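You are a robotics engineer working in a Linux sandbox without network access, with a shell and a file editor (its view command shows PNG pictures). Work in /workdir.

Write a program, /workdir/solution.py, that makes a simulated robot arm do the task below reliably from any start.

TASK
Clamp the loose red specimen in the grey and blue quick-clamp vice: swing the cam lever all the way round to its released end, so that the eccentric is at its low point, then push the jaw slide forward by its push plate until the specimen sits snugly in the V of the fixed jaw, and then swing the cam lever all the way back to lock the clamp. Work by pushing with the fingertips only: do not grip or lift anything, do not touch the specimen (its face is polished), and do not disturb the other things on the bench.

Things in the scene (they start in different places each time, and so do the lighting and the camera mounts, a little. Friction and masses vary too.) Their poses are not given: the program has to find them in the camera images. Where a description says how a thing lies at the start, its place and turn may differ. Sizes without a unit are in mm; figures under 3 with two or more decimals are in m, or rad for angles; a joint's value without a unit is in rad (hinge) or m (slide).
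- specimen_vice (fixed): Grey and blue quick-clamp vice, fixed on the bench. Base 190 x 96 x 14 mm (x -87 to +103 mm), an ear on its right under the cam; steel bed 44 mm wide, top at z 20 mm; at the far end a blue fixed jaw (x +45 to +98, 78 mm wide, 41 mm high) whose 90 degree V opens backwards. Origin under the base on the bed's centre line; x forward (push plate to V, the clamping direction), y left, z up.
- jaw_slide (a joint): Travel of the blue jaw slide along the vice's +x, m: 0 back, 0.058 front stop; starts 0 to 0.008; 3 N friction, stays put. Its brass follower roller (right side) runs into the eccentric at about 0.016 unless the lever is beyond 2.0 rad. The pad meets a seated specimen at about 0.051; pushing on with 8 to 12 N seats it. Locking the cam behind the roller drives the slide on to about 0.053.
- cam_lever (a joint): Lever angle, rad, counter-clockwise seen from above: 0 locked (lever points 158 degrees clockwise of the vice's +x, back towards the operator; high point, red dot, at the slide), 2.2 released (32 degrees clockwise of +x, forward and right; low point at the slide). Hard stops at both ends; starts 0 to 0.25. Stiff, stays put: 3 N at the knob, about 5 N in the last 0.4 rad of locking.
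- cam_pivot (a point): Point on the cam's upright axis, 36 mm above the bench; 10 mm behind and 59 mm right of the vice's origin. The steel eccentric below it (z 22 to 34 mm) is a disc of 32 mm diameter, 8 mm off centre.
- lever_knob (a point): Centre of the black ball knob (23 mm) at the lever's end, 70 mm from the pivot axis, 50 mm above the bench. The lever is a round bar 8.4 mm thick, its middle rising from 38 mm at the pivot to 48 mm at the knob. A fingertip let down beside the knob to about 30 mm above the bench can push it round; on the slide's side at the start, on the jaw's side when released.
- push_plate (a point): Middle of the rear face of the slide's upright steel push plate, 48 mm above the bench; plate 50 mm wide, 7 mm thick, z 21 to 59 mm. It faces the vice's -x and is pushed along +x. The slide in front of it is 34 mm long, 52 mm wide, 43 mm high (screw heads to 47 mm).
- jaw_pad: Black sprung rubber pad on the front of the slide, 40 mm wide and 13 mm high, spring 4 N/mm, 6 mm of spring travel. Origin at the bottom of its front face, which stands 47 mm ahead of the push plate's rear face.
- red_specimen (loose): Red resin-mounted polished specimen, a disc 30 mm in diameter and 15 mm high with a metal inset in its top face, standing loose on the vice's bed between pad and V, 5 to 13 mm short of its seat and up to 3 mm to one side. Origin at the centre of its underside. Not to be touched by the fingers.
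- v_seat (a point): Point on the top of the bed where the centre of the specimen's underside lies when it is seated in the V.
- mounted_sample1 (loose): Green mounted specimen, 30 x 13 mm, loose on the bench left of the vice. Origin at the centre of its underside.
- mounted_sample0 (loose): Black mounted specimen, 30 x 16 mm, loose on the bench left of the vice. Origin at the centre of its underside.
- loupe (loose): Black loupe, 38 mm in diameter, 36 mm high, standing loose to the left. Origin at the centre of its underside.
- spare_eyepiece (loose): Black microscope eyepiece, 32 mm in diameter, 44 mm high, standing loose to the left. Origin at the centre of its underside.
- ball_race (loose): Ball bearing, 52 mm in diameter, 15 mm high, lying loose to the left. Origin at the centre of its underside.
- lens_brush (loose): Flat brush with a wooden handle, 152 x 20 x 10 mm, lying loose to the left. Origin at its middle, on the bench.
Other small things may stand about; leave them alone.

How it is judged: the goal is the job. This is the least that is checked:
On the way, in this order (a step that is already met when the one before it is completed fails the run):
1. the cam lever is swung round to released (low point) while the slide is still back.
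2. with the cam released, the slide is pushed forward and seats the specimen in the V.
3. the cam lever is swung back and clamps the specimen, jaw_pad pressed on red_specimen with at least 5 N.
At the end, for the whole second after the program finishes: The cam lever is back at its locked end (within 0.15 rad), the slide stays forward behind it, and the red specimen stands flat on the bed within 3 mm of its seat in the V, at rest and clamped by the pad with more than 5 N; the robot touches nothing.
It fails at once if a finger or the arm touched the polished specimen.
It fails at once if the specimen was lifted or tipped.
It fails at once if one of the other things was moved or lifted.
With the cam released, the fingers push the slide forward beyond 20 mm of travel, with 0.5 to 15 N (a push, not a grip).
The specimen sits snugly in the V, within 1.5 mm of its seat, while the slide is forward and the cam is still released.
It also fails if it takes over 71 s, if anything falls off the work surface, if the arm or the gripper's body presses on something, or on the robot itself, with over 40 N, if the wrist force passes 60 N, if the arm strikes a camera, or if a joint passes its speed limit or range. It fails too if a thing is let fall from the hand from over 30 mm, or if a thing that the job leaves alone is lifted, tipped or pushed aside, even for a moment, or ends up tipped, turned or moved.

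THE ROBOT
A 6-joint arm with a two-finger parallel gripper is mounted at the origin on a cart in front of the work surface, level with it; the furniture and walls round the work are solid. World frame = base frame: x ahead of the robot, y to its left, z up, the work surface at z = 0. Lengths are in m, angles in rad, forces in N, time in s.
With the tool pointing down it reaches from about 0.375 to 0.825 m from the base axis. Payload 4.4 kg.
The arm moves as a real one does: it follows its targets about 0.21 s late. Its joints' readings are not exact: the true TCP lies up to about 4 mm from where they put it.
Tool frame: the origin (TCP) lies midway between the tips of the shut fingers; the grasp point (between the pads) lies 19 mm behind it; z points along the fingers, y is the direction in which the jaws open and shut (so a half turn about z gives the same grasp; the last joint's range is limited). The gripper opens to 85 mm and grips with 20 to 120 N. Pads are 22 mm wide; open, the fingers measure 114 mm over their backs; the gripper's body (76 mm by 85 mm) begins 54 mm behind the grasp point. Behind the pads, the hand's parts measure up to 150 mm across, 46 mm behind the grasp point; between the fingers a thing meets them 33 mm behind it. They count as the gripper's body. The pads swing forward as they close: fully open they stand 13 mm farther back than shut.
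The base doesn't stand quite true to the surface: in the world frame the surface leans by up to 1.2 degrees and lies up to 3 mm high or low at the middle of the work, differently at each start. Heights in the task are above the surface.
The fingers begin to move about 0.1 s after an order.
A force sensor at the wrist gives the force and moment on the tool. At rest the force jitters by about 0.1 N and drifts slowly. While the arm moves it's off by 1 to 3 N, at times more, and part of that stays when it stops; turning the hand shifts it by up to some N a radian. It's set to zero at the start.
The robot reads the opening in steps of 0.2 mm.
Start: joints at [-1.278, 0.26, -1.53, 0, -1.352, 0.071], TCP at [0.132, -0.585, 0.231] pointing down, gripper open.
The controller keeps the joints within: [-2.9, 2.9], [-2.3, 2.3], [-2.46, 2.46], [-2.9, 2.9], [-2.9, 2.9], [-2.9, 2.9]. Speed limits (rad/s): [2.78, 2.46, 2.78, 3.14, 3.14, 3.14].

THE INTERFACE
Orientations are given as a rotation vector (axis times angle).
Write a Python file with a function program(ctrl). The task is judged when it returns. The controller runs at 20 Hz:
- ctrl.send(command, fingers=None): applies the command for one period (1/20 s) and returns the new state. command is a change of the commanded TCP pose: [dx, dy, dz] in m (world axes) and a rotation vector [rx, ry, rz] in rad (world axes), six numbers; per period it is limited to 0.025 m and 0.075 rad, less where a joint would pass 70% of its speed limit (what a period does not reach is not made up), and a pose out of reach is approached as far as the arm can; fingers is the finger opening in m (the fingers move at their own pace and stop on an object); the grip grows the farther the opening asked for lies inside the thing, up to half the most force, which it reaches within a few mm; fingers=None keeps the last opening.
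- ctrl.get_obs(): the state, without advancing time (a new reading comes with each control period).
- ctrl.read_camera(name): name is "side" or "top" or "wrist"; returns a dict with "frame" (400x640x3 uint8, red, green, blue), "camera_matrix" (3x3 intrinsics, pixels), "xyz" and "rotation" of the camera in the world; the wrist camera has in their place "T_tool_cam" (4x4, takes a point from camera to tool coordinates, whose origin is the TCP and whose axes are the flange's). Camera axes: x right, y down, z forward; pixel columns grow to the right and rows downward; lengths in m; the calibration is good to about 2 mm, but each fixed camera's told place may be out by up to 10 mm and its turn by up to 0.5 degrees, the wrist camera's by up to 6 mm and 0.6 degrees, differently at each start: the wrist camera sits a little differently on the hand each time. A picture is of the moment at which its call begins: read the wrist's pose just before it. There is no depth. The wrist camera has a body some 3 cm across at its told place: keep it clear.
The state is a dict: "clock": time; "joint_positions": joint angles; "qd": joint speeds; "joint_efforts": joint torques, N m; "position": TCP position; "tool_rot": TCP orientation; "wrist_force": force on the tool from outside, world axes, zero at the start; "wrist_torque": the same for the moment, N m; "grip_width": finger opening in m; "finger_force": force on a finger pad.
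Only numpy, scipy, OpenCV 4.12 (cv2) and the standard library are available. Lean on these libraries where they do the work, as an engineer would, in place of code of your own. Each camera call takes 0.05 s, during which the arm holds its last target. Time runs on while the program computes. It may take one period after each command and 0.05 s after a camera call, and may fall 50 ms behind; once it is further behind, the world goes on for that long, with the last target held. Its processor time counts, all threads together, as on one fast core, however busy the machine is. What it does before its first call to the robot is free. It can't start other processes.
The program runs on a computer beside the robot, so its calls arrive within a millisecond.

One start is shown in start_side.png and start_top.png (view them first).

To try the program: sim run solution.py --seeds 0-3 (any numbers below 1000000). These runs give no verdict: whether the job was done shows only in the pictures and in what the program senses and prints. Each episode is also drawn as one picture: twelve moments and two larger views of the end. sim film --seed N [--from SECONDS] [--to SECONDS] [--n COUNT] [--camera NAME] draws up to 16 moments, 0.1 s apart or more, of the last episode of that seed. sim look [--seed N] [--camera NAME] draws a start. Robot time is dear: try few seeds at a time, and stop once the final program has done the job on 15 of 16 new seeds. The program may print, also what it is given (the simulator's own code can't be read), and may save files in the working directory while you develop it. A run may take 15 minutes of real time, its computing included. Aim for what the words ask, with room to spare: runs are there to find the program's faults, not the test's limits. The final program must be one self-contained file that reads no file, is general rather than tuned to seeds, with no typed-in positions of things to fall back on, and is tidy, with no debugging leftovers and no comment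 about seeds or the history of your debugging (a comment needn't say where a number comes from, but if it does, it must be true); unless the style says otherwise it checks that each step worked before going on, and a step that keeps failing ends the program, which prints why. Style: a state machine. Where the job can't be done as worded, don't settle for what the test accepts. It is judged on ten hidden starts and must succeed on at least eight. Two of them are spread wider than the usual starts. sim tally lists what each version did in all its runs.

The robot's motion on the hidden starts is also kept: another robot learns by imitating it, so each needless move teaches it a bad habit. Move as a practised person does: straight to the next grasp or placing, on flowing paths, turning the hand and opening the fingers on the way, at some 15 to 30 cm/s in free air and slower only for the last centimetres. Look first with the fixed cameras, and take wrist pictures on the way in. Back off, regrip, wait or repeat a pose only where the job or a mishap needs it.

View /workdir/start_side.png

View /workdir/start_top.png

```bash
cd /workdir; ls -la; sim --help; sim run --help; sim look --help; sim film --help; python3 -c "import matplotlib; print(matplotlib.__version__)"; nproc
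```

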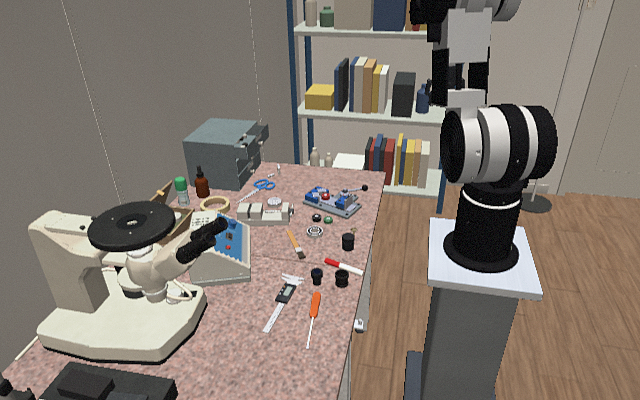

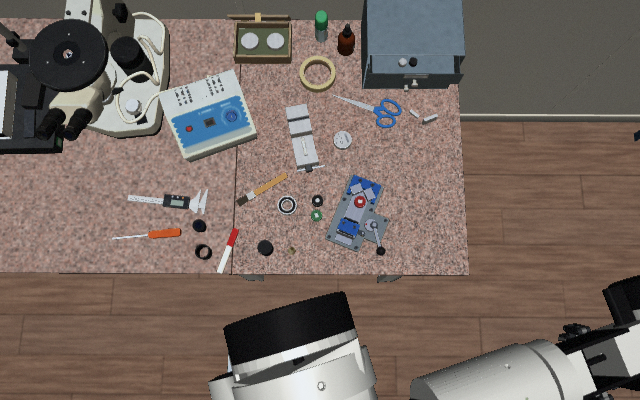

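```text
total 920
drwxr-xr-x  3 agent agent   4096 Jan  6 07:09 .
drwxr-xr-x 23 root  root    4096 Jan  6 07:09 ..
drwxr-xr-x  2 agent agent   4096 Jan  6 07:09 pics
-rw-r--r--  1 agent agent 463817 Jan  1  1970 start_side.png
-rw-r--r--  1 agent agent 459021 Jan  1  1970 start_top.png
usage: sim [-h] {run,look,film,tally} ...

positional arguments:
  {run,look,film,tally}

options:
  -h, --help            show this help message and exit
usage: sim run [-h] [--seeds SEEDS] [--film] program

positional arguments:
  program

options:
  -h, --help     show this help message and exit
  --seeds SEEDS
  --film
usage: sim look [-h] [--seed SEED] [--camera CAMERA]

options:
  -h, --help       show this help message and exit
  --seed SEED
  --camera CAMERA
usage: sim film [-h] [--seed SEED] [--from START] [--to STOP] [--n N]
                [--camera CAMERA]

options:
  -h, --help       show this help message and exit
  --seed SEED
  --from START
  --to STOP
  --n N
  --camera CAMERA
4
Traceback (most recent call last):
  File "<string>", line 1, in <module>
    import matplotlib; print(matplotlib.__version__)
    ^^^^^^^^^^^^^^^^^
ModuleNotFoundError: No module named 'matplotlib'
```

```bash
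cd /workdir; ls pics; for s in 0 1 2 3; do sim look --seed $s --camera top; done; sim look --seed 0 --camera wrist; sim tally; ls -la pics; python3 -c "import sys,scipy,numpy;print(sys.version,scipy.__version__,numpy.__version__)"
```

```text
picture: /workdir/pics/look_1.png
picture: /workdir/pics/look_2.png
picture: /workdir/pics/look_3.png
picture: /workdir/pics/look_4.png
picture: /workdir/pics/look_5.png
no runs yet
total 2180
drwxr-xr-x 2 agent agent   4096 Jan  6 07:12 .
drwxr-xr-x 3 agent agent   4096 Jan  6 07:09 ..
-rw-r--r-- 1 agent agent 458631 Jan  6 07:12 look_1.png
-rw-r--r-- 1 agent agent 460703 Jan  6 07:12 look_2.png
-rw-r--r-- 1 agent agent 463153 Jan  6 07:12 look_3.png
-rw-r--r-- 1 agent agent 462545 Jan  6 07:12 look_4.png
-rw-r--r-- 1 agent agent 370403 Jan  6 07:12 look_5.png
3.13.15 (main, Aug  5 2026, 12:25:43) [GCC 15.3.0] 1.16.1 2.3.5
```

```bash
cd /workdir; cat > cap.py <<'E'
import numpy as np, cv2, pickle, time
def program(ctrl):
    o=ctrl.get_obs(); d={'obs':o}
    for n in ('top','side','wrist'):
        d[n]=ctrl.read_camera(n)
        print(n,{k:np.round(v,4).tolist() for k,v in d[n].items() if k!='frame'})
    print(o)
    pickle.dump(d,open('cap_%d.pkl'%(int(d['top']['frame'].sum())%100000),'wb'))
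E
sim run cap.py --seeds 0-1; ls
python3 -c "
import cv2,numpy as np
ims=[cv2.imread(f'pics/look_{i}.png') for i in (1,2,3,4)]
cv2.imwrite('t.png',np.vstack([np.hstack(ims[:2]),np.hstack(ims[2:])]))"
```

View /workdir/t.png

View /workdir/pics/look_5.png

```text
seed 0: ran (1.45 s)
  peaks (forces smoothed over 0.04 s; joint_speed as a share of its limit): {'wrist_N': 0.03, 'joint_speed': 0.0}
  printed:
    top {'camera_matrix': [[511.728, 0.0, 321.4956], [0.0, 511.728, 201.6217], [0.0, 0.0, 1.0]], 'xyz': [0.23, -0.061, 1.3508], 'rotation': [-2.0976, 2.1149, -0.2122]}
    side {'camera_matrix': [[441.129, 0.0, 320.4127], [0.0, 441.129, 196.9976], [0.0, 0.0, 1.0]], 'xyz': [0.2187, 1.1162, 0.8201], 'rotation': [-0.2708, 2.6398, -1.4622]}
    wrist {'camera_matrix': [[301.9496, 0.0, 321.8134], [0.0, 301.9496, 205.2146], [0.0, 0.0, 1.0]], 'T_tool_cam': [[0.0002, -0.9575, -0.2886, 0.0729], [1.0, 0.0001, 0.0002, 0.0134], [-0.0002, -0.2886, 0.9575, -0.1435], [0.0, 0.0, 0.0, 1.0]]}
    {'clock': 0.0, 'joint_positions': array([-1.27781506e+00,  2.60492868e-01, -1.53041317e+00,  8.54494060e-05,
           -1.35170141e+00,  7.12514195e-02]), 'qd': array([ 4.99593218e-04, -3.50483732e-04, -1.29719230e-03,  2.34414380e-05,
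           -6.41695364e-04, -9.53025368e-05]), 'joint_efforts': array([-3.37533725e-01, -5.60382600e+01,  3.60499989e+01, -1.33423157e+00,
            1.63429294e-02,  2.49757493e-03]), 'position': array([ 0.13190577, -0.5850066 ,  0.23074657]), 'tool_rot': array([-2.45315559e+00,  1.96152534e+00,  1.23803369e-03]), 'wrist_force': array([0., 0., 0.]), 'wrist_torque': array([-6.18961224e-05, -8.70898216e-04,  5.26815388e-04]), 'finger_force': 0.0, 'grip_width': 0.0854}
seed 1: ran (1.45 s)
  peaks (forces smoothed over 0.04 s; joint_speed as a share of its limit): {'wrist_N': 0.04, 'joint_speed': 0.0}
  printed:
    top {'camera_matrix': [[511.728, 0.0, 321.4956], [0.0, 511.728, 201.6217], [0.0, 0.0, 1.0]], 'xyz': [0.2466, -0.0536, 1.3444], 'rotation': [-2.1143, 2.1541, -0.1858]}
    side {'camera_matrix': [[441.129, 0.0, 320.4127], [0.0, 441.129, 196.9976], [0.0, 0.0, 1.0]], 'xyz': [0.2498, 1.1308, 0.8305], 'rotation': [-0.2676, 2.6669, -1.4731]}
    wrist {'camera_matrix': [[301.9496, 0.0, 321.8134], [0.0, 301.9496, 205.2146], [0.0, 0.0, 1.0]], 'T_tool_cam': [[0.0002, -0.9575, -0.2886, 0.0729], [1.0, 0.0001, 0.0002, 0.0134], [-0.0002, -0.2886, 0.9575, -0.1435], [0.0, 0.0, 0.0, 1.0]]}
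    {'clock': 0.0, 'joint_positions': array([-1.27780511e+00,  2.60517442e-01, -1.53044334e+00,  5.92666682e-05,
           -1.35169338e+00,  7.13114309e-02]), 'qd': array([-2.01626558e-04,  2.50847509e-04, -1.04274764e-03, -5.33056572e-05,
            1.75417690e-03,  8.79151105e-04]), 'joint_efforts': array([ 8.74016025e-01, -5.64997745e+01,  4.66253848e+01, -1.26941093e+00,
           -3.14419383e-04,  5.63068679e-03]), 'position': array([ 0.13189864, -0.58499466,  0.23071837]), 'tool_rot': array([-2.45310782e+00,  1.96157633e+00,  1.32124782e-03]), 'wrist_force': array([0., 0., 0.]), 'wrist_torque': array([0.01009421, 0.00672908, 0.00380361]), 'finger_force': 0.0, 'grip_width': 0.0854}
2 run
cap.py
cap_55999.pkl
cap_784.pkl
pics
start_side.png
start_top.png
```

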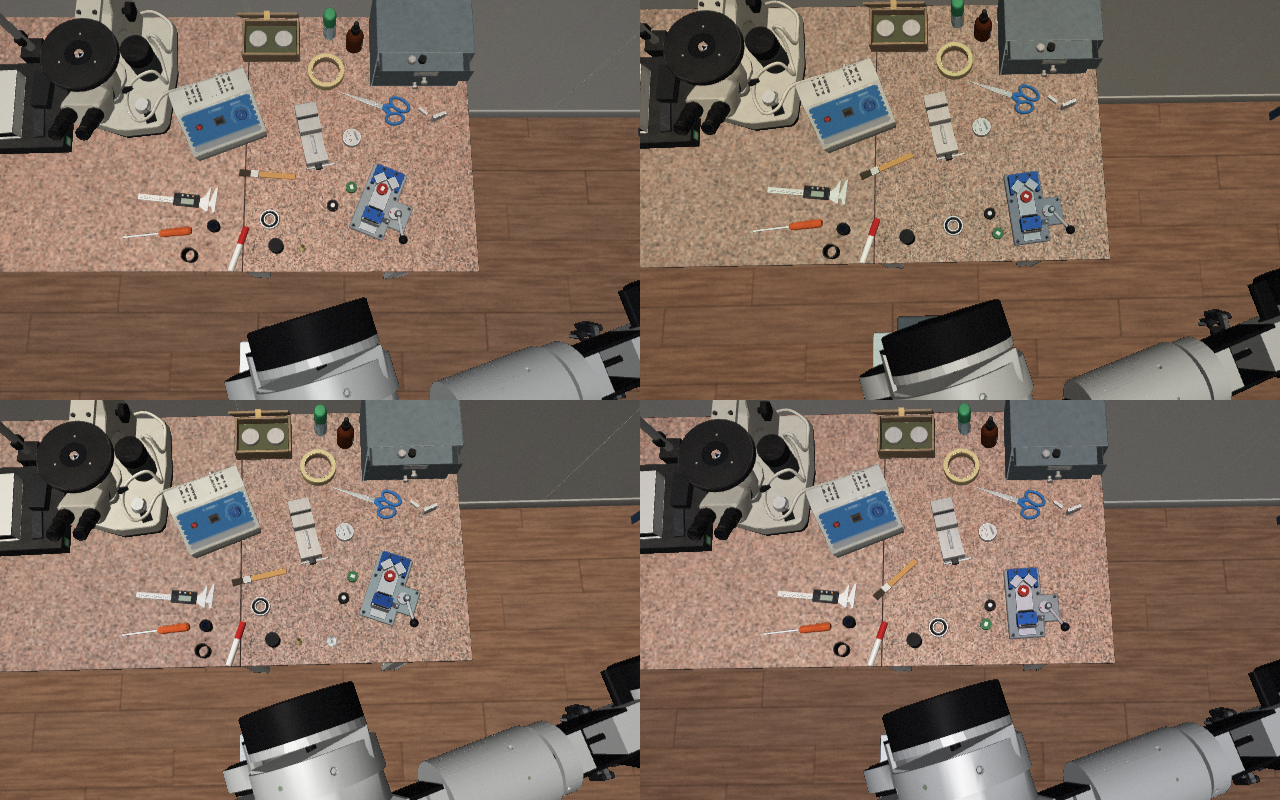

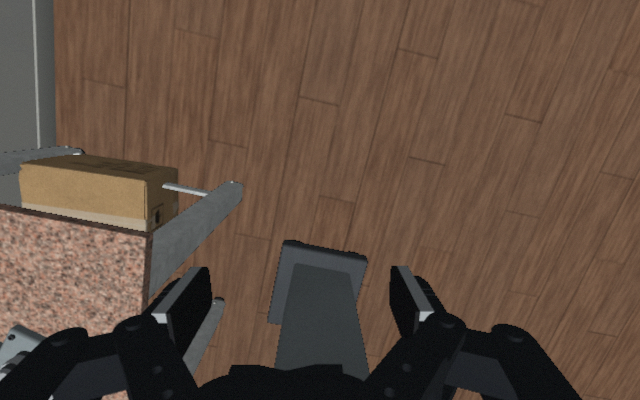

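```bash
cd /workdir; python3 -c "
import cv2,numpy as np
ims=[cv2.imread(f'pics/look_{i}.png')[140:260,325:445] for i in (1,2,3,4)]
ims=[cv2.resize(i,None,fx=5,fy=5,interpolation=cv2.INTER_CUBIC) for i in ims]
cv2.imwrite('t.png',np.vstack([np.hstack(ims[:2]),np.hstack(ims[2:])]))"
```

View /workdir/t.png

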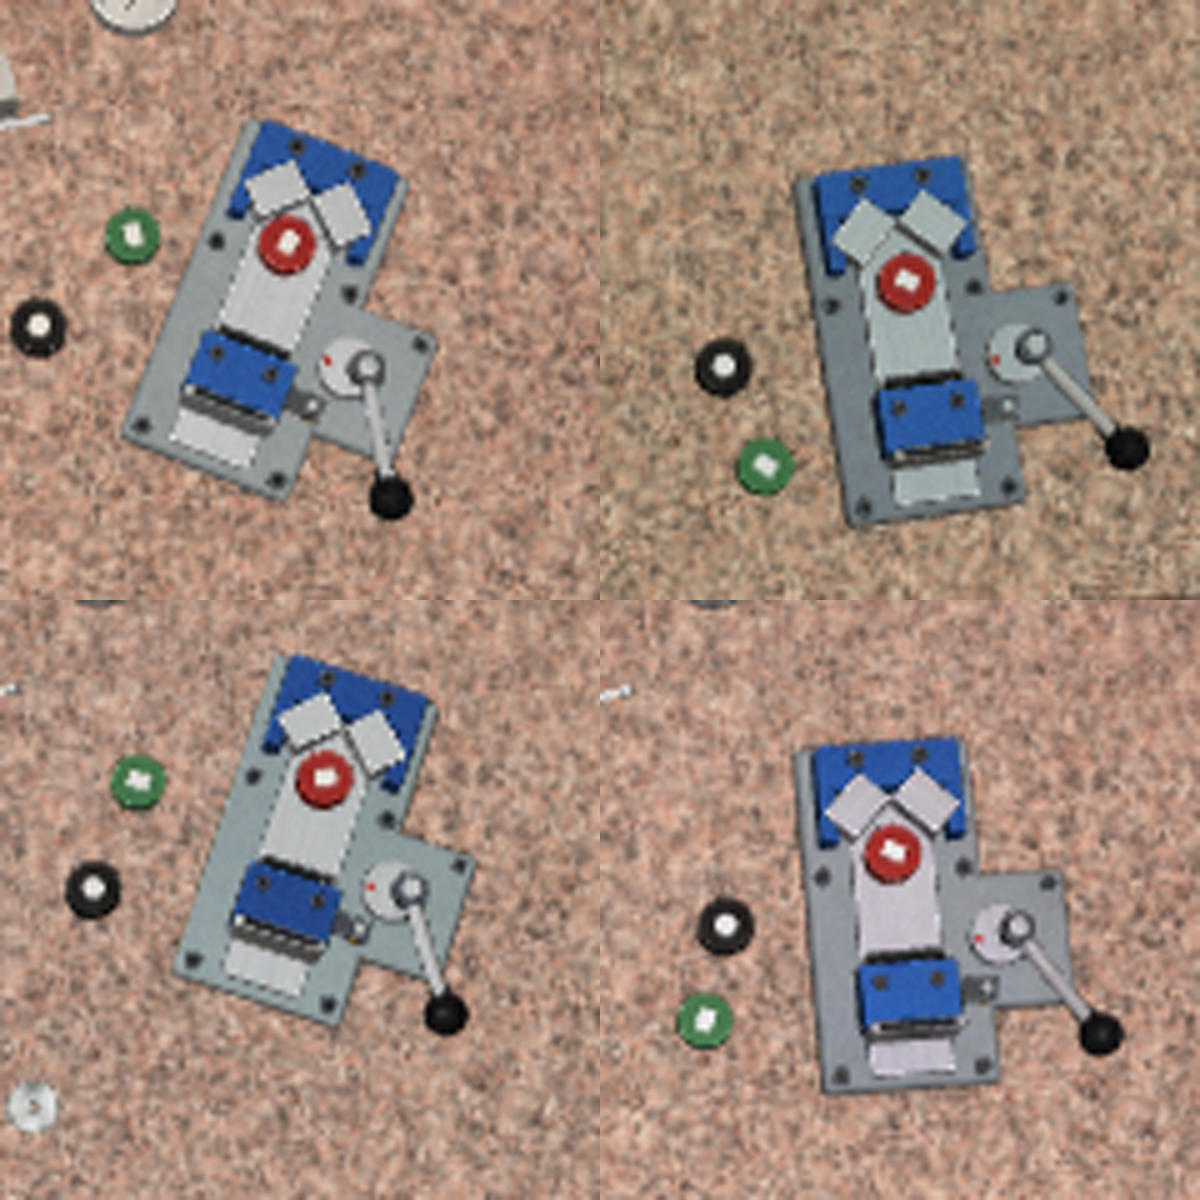

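```bash
cd /workdir; cat > survey.py <<'E'
import numpy as np, cv2, pickle
from scipy.spatial.transform import Rotation as Rot
def blobs(m,lo):
    n,l,s,c=cv2.connectedComponentsWithStats(m.astype(np.uint8))
    return [(c[i],s[i,4]) for i in range(1,n) if s[i,4]>=lo]
def hit(cam,uv,z):
    d=Rot.from_rotvec(cam['rotation']).apply(np.linalg.solve(cam['camera_matrix'],[uv[0],uv[1],1]))
    return cam['xyz']+d*(z-cam['xyz'][2])/d[2]
def coarse(cam):
    f=cam['frame'].astype(float); r,g,b=f[...,0],f[...,1],f[...,2]
    R=[hit(cam,c,.035) for c,a in blobs((r>2.2*g)&(r>2.2*b)&(r>70),25)]
    B=[hit(cam,c,.042) for c,a in blobs((b>1.8*r)&(b>1.3*g)&(b>60),60)]
    for p in R:
        near=sorted([q for q in B if np.linalg.norm(q-p)<.11],key=lambda q:np.linalg.norm(q-p))
        if len(near)>=2:
            d=near[0]-near[-1]; yaw=np.arctan2(d[1],d[0])
            return p[:2]-.036*np.array([np.cos(yaw),np.sin(yaw)]),yaw
def down(y): return Rot.from_euler('z',y)*Rot.from_rotvec([np.pi,0,0])
def program(ctrl):
    o=ctrl.get_obs(); top=ctrl.read_camera('top'); shots=[(o,ctrl.read_camera('wrist'))]
    c,yaw=coarse(top); print(c,yaw)
    P=o['position'].copy(); Q=Rot.from_rotvec(o['tool_rot']); log=[]
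    def go(x,y,z,a,T):
        nonlocal P,Q
        p1=np.r_[c,0]+Rot.from_euler('z',yaw).apply([x,y,z]); dr=(down(yaw+a)*Q.inv()).as_rotvec(); n=int(T*20); s0=0
        for i in range(1,n+1+8):
            t=min(i/n,1); s=t**3*(10-15*t+6*t*t)
            o=ctrl.send(np.r_[(p1-P)*(s-s0),dr*(s-s0)],0.0); s0=s; log.append((P+(p1-P)*s,o))
        P=p1;Q=down(yaw+a)
        shots.append((ctrl.get_obs(),ctrl.read_camera('wrist'),ctrl.read_camera('side')))
    go(-.085,-.06,.17,0,3)
    go(-.085,-.06,.10,0,1)
    go(-.085,-.06,.09,-1.15,1.5)
    go(-.085,0,.085,0,1.5)
    go(.06,-.07,.09,1.0,2)
    go(-.03,-.02,.13,1.57,1.5)
    pickle.dump(dict(top=top,c=c,yaw=yaw,shots=shots,log=log),open('sv_%d.pkl'%int(yaw*100),'wb'))
E
sim run survey.py --seeds 0-1; ls . pics
python3 -c "
import cv2,numpy as np,pickle,glob
f=sorted(glob.glob('sv_*'))[0];d=pickle.load(open(f,'rb'))
ims=[s[1]['frame'][...,::-1] for s in d['shots'][1:]]
cv2.imwrite('t.png',np.vstack([np.hstack(ims[i:i+2]) for i in (0,2,4)]))"
```

View /workdir/t.png

```text
seed 0: ran (14.9 s)
  peaks (forces smoothed over 0.04 s; joint_speed as a share of its limit): {'wrist_N': 0.91, 'joint_speed': 0.43}
  printed:
    [ 0.51104419 -0.19492779] -0.3968039237489234
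seed 1: ran (14.9 s)
  peaks (forces smoothed over 0.04 s; joint_speed as a share of its limit): {'wrist_N': 0.56, 'joint_speed': 0.43}
  printed:
    [ 0.44680392 -0.23423986] 0.15505234146990945
seed 0 drawn, picture: /workdir/pics/film_4_0.png
seed 1 drawn, picture: /workdir/pics/film_4_1.png
2 run
.:
cap.py
cap_55999.pkl
cap_784.pkl
pics
start_side.png
start_top.png
survey.py
sv_-39.pkl
sv_15.pkl
t.png

pics:
film_4_0.png
film_4_1.png
look_1.png
look_2.png
look_3.png
look_4.png
look_5.png
```

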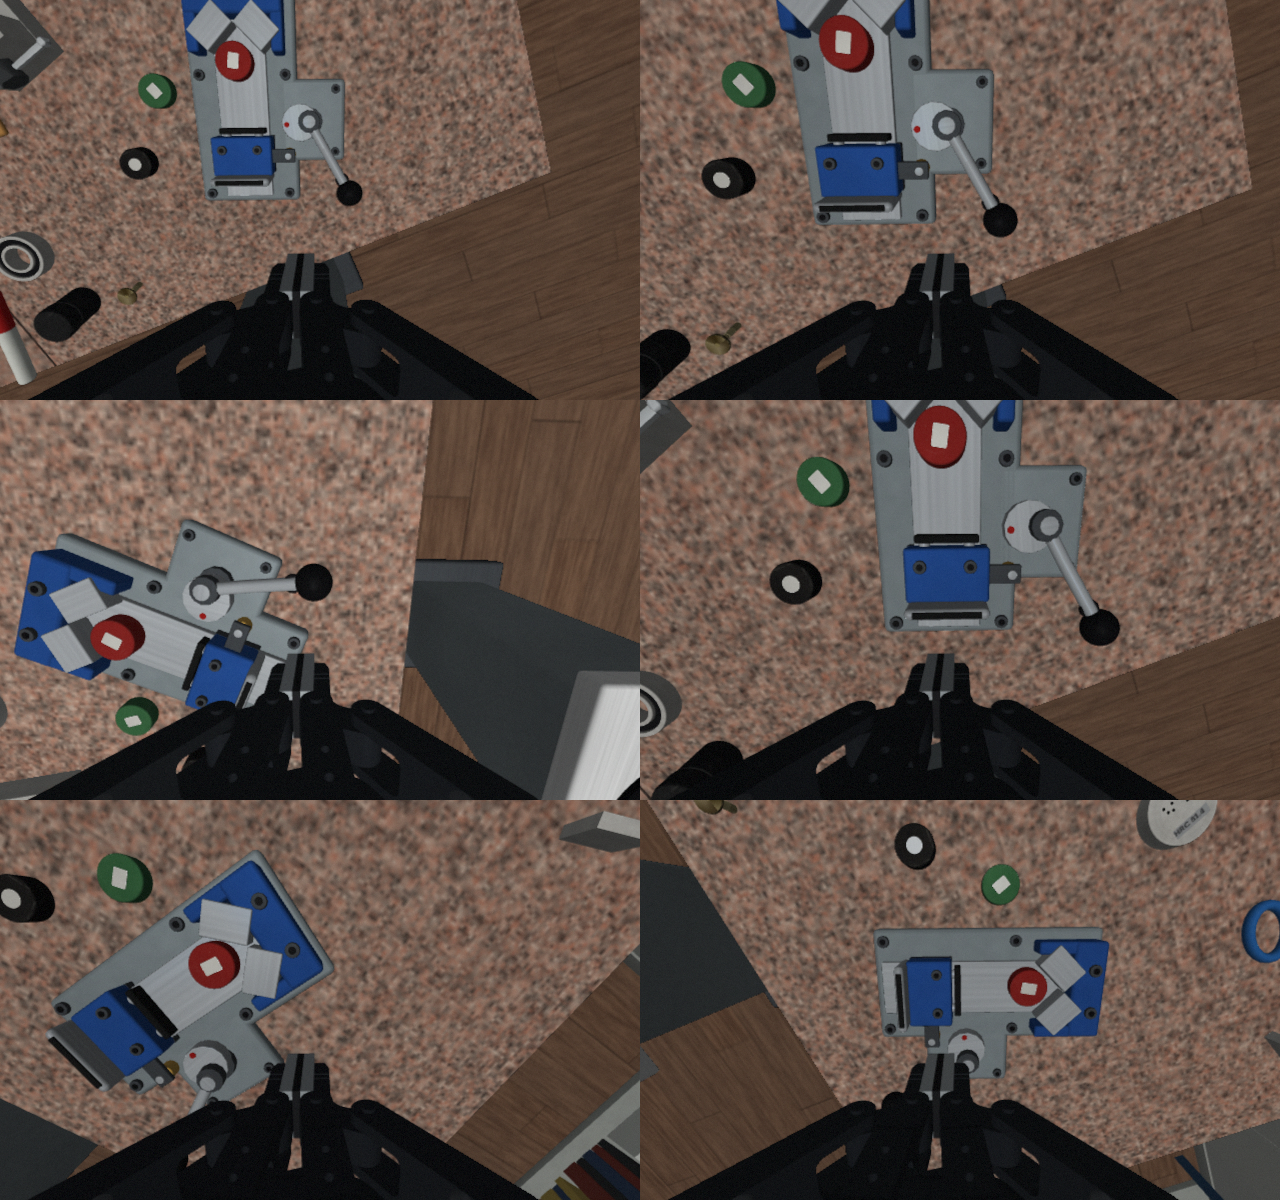

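View /workdir/pics/film_4_0.png

```bash
cd /workdir; python3 -c "
import cv2,numpy as np,pickle,glob
from scipy.spatial.transform import Rotation as Rot
np.set_printoptions(precision=4,suppress=True,linewidth=200)
rows=[]
for f in sorted(glob.glob('sv_*')):
  d=pickle.load(open(f,'rb'))
  a=d['shots'][4][1]['frame'][230:330,240:360,::-1]
  b=d['shots'][5][1]['frame'][230:330,240:360,::-1]
  rows.append(np.hstack([cv2.resize((255*(x/255.)**.6).astype(np.uint8),None,fx=6,fy=6,interpolation=cv2.INTER_CUBIC) for x in (a,b)]))
  T=d['shots'][1][1]['T_tool_cam'];K=d['shots'][1][1]['camera_matrix']
  for p in ([.011,0,0],[0,0,0],[.011,.0075,0],[.011,-.0075,0],[.011,0,-.0375]):
    q=K@(np.linalg.inv(T)@np.r_[p,1])[:3];print(p,q[:2]/q[2])
cv2.imwrite('t.png',np.vstack(rows))
for p,o in d['log'][::3][:45]: print(o['clock'],p,(o['position']-p)*1000,o['wrist_force'],o['grip_width'],o['joint_positions'][5])
"
```

View /workdir/t.png

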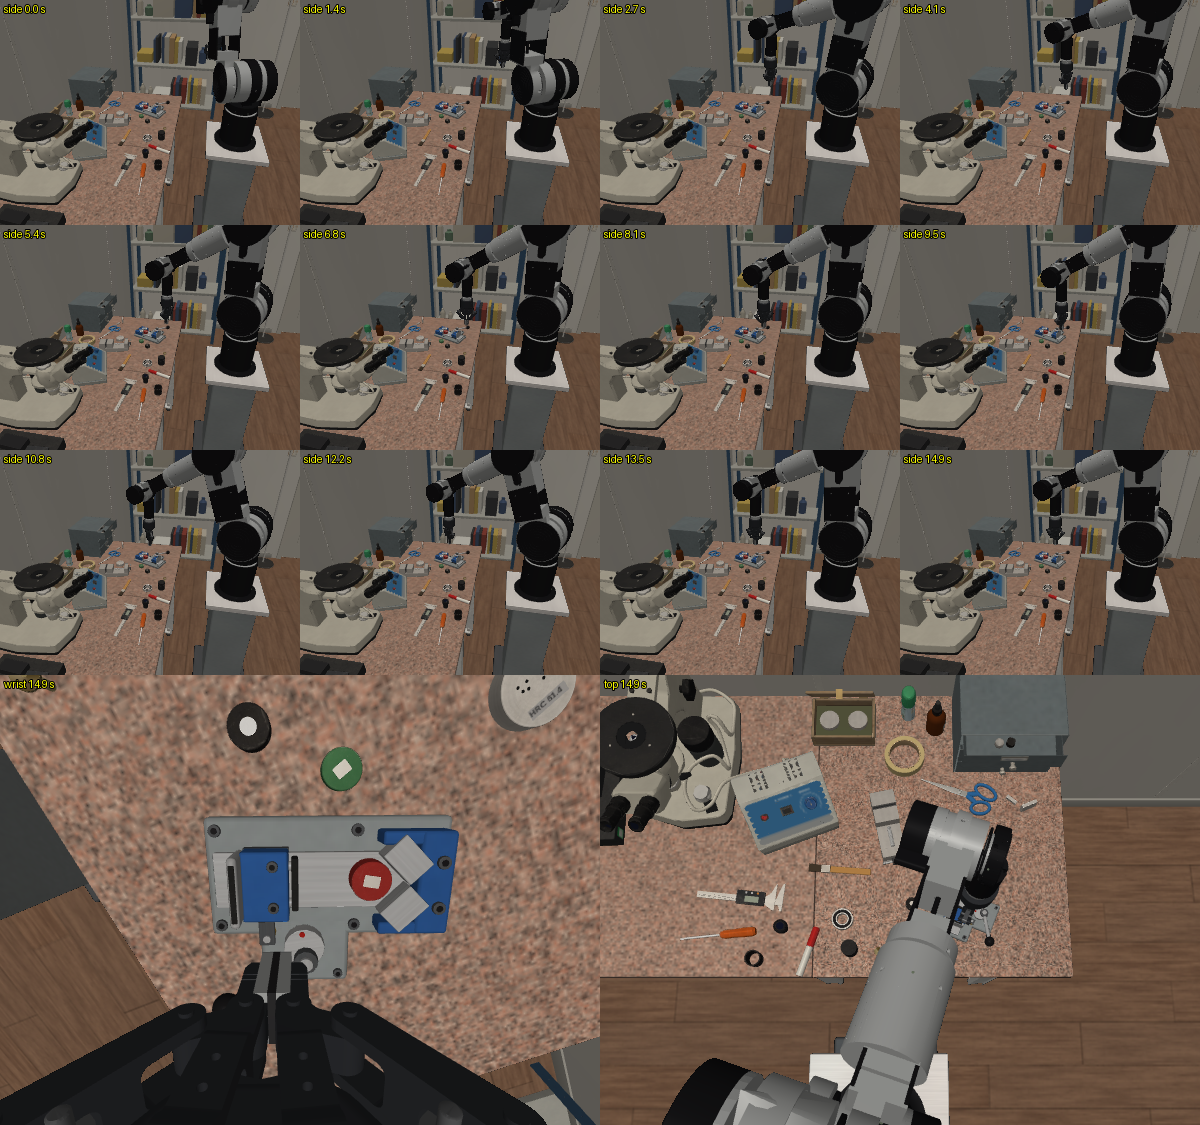

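```text
[0.011, 0, 0] [295.629  239.9935]
[0, 0, 0] [296.15   259.3652]
[0.011, 0.0075, 0] [310.2122 239.9949]
[0.011, -0.0075, 0] [281.0456 239.9922]
[0.011, 0, -0.0375] [287.7694 277.822 ]
[0.011, 0, 0] [295.6177 239.9967]
[0, 0, 0] [296.1389 259.369 ]
[0.011, 0.0075, 0] [310.2014 239.998 ]
[0.011, -0.0075, 0] [281.0338 239.9953]
[0.011, 0, -0.0375] [287.7543 277.8279]
0.15 [ 0.1319 -0.585   0.2307] [-0.0149 -0.0059  0.0165] [0.0415 0.0042 0.0054] 0.0854 0.07134694488085043
0.3 [ 0.1325 -0.5843  0.2306] [-0.6354 -0.7162  0.1356] [-0.1129 -0.0732  0.0208] 0.0732 0.07128798190152875
0.45 [ 0.1351 -0.5813  0.2299] [-3.175  -3.6515  0.7873] [-0.1623 -0.0005  0.1378] 0.0516 0.07040043272354003
0.6 [ 0.1404 -0.5751  0.2286] [-7.1977 -9.394   2.629 ] [-0.2063 -0.1679  0.1402] 0.028200000000000003 0.06116801703677587
0.75 [ 0.1491 -0.5651  0.2264] [-10.7798 -13.7092   3.4463] [ 0.2067  0.2585 -1.6306] 0.0046 0.04260472553092667
0.9 [ 0.1612 -0.5511  0.2233] [-14.9602 -17.5926   4.3672] [-0.1972  0.2909 -0.0597] 0.0 0.012112918586408313
1.05 [ 0.1765 -0.5333  0.2194] [-19.0759 -22.9391   6.1824] [-1.2555 -0.2749  1.3898] 0.0 -0.031019069293271747
1.2 [ 0.1947 -0.5122  0.2148] [-23.0884 -27.8316   7.3254] [ 0.1192  0.1131 -0.7163] 0.0 -0.08574335504070947
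1.35 [ 0.2152 -0.4885  0.2097] [-26.4547 -31.7874   8.1992] [0.0765 0.2751 0.8476] 0.0 -0.1501979310678931
1.5 [ 0.237  -0.4632  0.2041] [-28.8351 -34.6096   9.0679] [ 0.1832  0.367  -0.2717] 0.0 -0.22170326635300142
1.65 [ 0.2595 -0.4371  0.1985] [-30.0578 -36.0379   9.6218] [-0.7618  3.1743 -0.537 ] 0.0 -0.29690547320266586
1.8 [ 0.2817 -0.4114  0.1929] [-30.0838 -36.0511   9.7933] [-0.7798  2.492   2.0839] 0.0 -0.372674321708256
1.95 [ 0.3027 -0.3871  0.1876] [-28.9258 -34.6199   9.5546] [ 2.5511  2.4951 -0.918 ] 0.0 -0.44611665355633606
2.1 [ 0.3217 -0.3651  0.1827] [-26.7088 -31.82     8.9517] [ 0.5778  1.9548 -0.3229] 0.0 -0.514888724149321
2.25 [ 0.338  -0.3461  0.1786] [-23.4942 -27.8215   8.0229] [ 2.7182  2.2975 -0.9607] 0.0 -0.5769503119417997
2.4 [ 0.3513 -0.3308  0.1753] [-19.5492 -22.8884   6.8146] [1.1367 0.8749 1.7324] 0.0 -0.6308137767434274
2.55 [ 0.3611 -0.3194  0.1728] [-15.0295 -17.5021   5.5256] [ 0.3834  2.7429 -1.1794] 0.0 -0.6752236857430524
2.7 [ 0.3675 -0.312   0.1712] [-10.0667 -12.6943   5.0917] [0.7055 1.1508 0.9588] 0.0 -0.7094072932375403
2.85 [ 0.3709 -0.3081  0.1703] [-5.4533 -8.2963  5.0135] [0.9784 2.1818 0.2368] 0.0 -0.7331768912826284
3.0 [ 0.372  -0.3067  0.17  ] [-2.3383 -4.3111  3.4286] [-0.2568  2.0796 -0.0068] 0.0 -0.7473924351050798
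3.15 [ 0.3721 -0.3066  0.17  ] [-0.9437 -1.6907  1.1172] [0.6175 2.4069 0.3457] 0.0 -0.7540249451289465
3.3 [ 0.3721 -0.3066  0.17  ] [-0.5278 -0.9111  0.3682] [0.2431 2.193  0.0356] 0.0 -0.7561872897341327
3.45 [ 0.3721 -0.3066  0.17  ] [-0.3629 -0.7513  0.3835] [0.2669 2.4527 0.2059] 0.0 -0.7567294096343543
3.7 [ 0.3721 -0.3066  0.1694] [-0.1524 -0.5677  0.9821] [ 0.3793  2.2107 -0.0318] 0.0 -0.7568829075734307
3.85 [ 0.3721 -0.3066  0.1628] [ 0.3094 -0.8043  7.5838] [ 0.555   2.5516 -0.0301] 0.0 -0.756891534316763
4.0 [ 0.3721 -0.3066  0.1478] [ 0.9497 -1.1951 19.0481] [0.0548 2.5054 0.0283] 0.0 -0.7569099191092781
4.15 [ 0.3721 -0.3066  0.1285] [ 0.8541 -1.1306 26.0777] [0.7692 1.6536 1.1001] 0.0 -0.756891123678301
4.3 [ 0.3721 -0.3066  0.1114] [ 0.1019 -0.0755 23.9138] [ 1.5611  2.4735 -0.0849] 0.0 -0.7569677859298998
4.45 [ 0.3721 -0.3066  0.1019] [-0.9378  0.6361 14.6425] [0.0938 2.3457 0.572 ] 0.0 -0.7569796131203569
4.6 [ 0.3721 -0.3066  0.1   ] [-1.1713  0.7618  4.596 ] [1.1208 2.0262 0.3242] 0.0 -0.756998408820921
4.75 [ 0.3721 -0.3066  0.1   ] [-0.3664  0.2108  1.2194] [0.5702 2.5283 0.1452] 0.0 -0.7569912519475271
4.9 [ 0.3721 -0.3066  0.1   ] [ 0.391  -0.2959  1.11  ] [0.3547 2.3374 0.2596] 0.0 -0.7569804555278983
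5.15 [ 0.3721 -0.3066  0.1   ] [ 0.3251 -0.2673  0.8474] [0.4079 2.3138 0.3418] 0.0 -0.7570125034571632
5.3 [ 0.3721 -0.3066  0.0998] [ 0.3155 -0.2422  1.0014] [0.4441 2.275  0.1757] 0.0 -0.7569665144223152
5.45 [ 0.3721 -0.3066  0.0991] [ 0.3403 -0.2627  1.6074] [ 0.5948  2.2713 -0.0238] 0.0 -0.7391712275210506
5.6 [ 0.3721 -0.3066  0.0979] [ 0.4887 -0.3707  2.6557] [ 0.5107  2.8249 -0.386 ] 0.0 -0.6771018964959087
5.75 [ 0.3721 -0.3066  0.0962] [ 0.738  -0.552   3.8798] [ 0.621   3.8244 -0.3365] 0.0 -0.558557786108759
5.9 [ 0.3721 -0.3066  0.0944] [ 0.7203 -0.523   4.1899] [-0.1785  2.3145 -0.1948] 0.0 -0.38866798683636966
6.05 [ 0.3721 -0.3066  0.0926] [ 0.5766 -0.4397  3.9724] [1.2328 0.3074 1.2583] 0.0 -0.1887923678885998
6.2 [ 0.3721 -0.3066  0.0912] [ 0.5185 -0.4072  3.5198] [0.1926 2.0262 0.5778] 0.0 0.01156275796708254
6.35 [ 0.3721 -0.3066  0.0904] [ 0.5008 -0.3784  2.8417] [-0.0242  0.7989 -0.4792] 0.0 0.18251042548472457
6.5 [ 0.3721 -0.3066  0.09  ] [ 0.4723 -0.3542  2.0701] [ 0.7955  0.0833 -0.4062] 0.0 0.3019034266305108
6.65 [ 0.3721 -0.3066  0.09  ] [ 0.4397 -0.3523  1.5223] [0.4398 0.1018 0.1403] 0.0 0.36400872593889116
6.8 [ 0.3721 -0.3066  0.09  ] [ 0.5647 -0.1024  1.1996] [ 0.1508  0.755  -0.4755] 0.0 0.3862048998264906
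6.95 [ 0.3721 -0.3066  0.09  ] [0.5666 0.2461 0.7615] [0.212  0.6687 0.112 ] 0.0 0.39229942146828395
```

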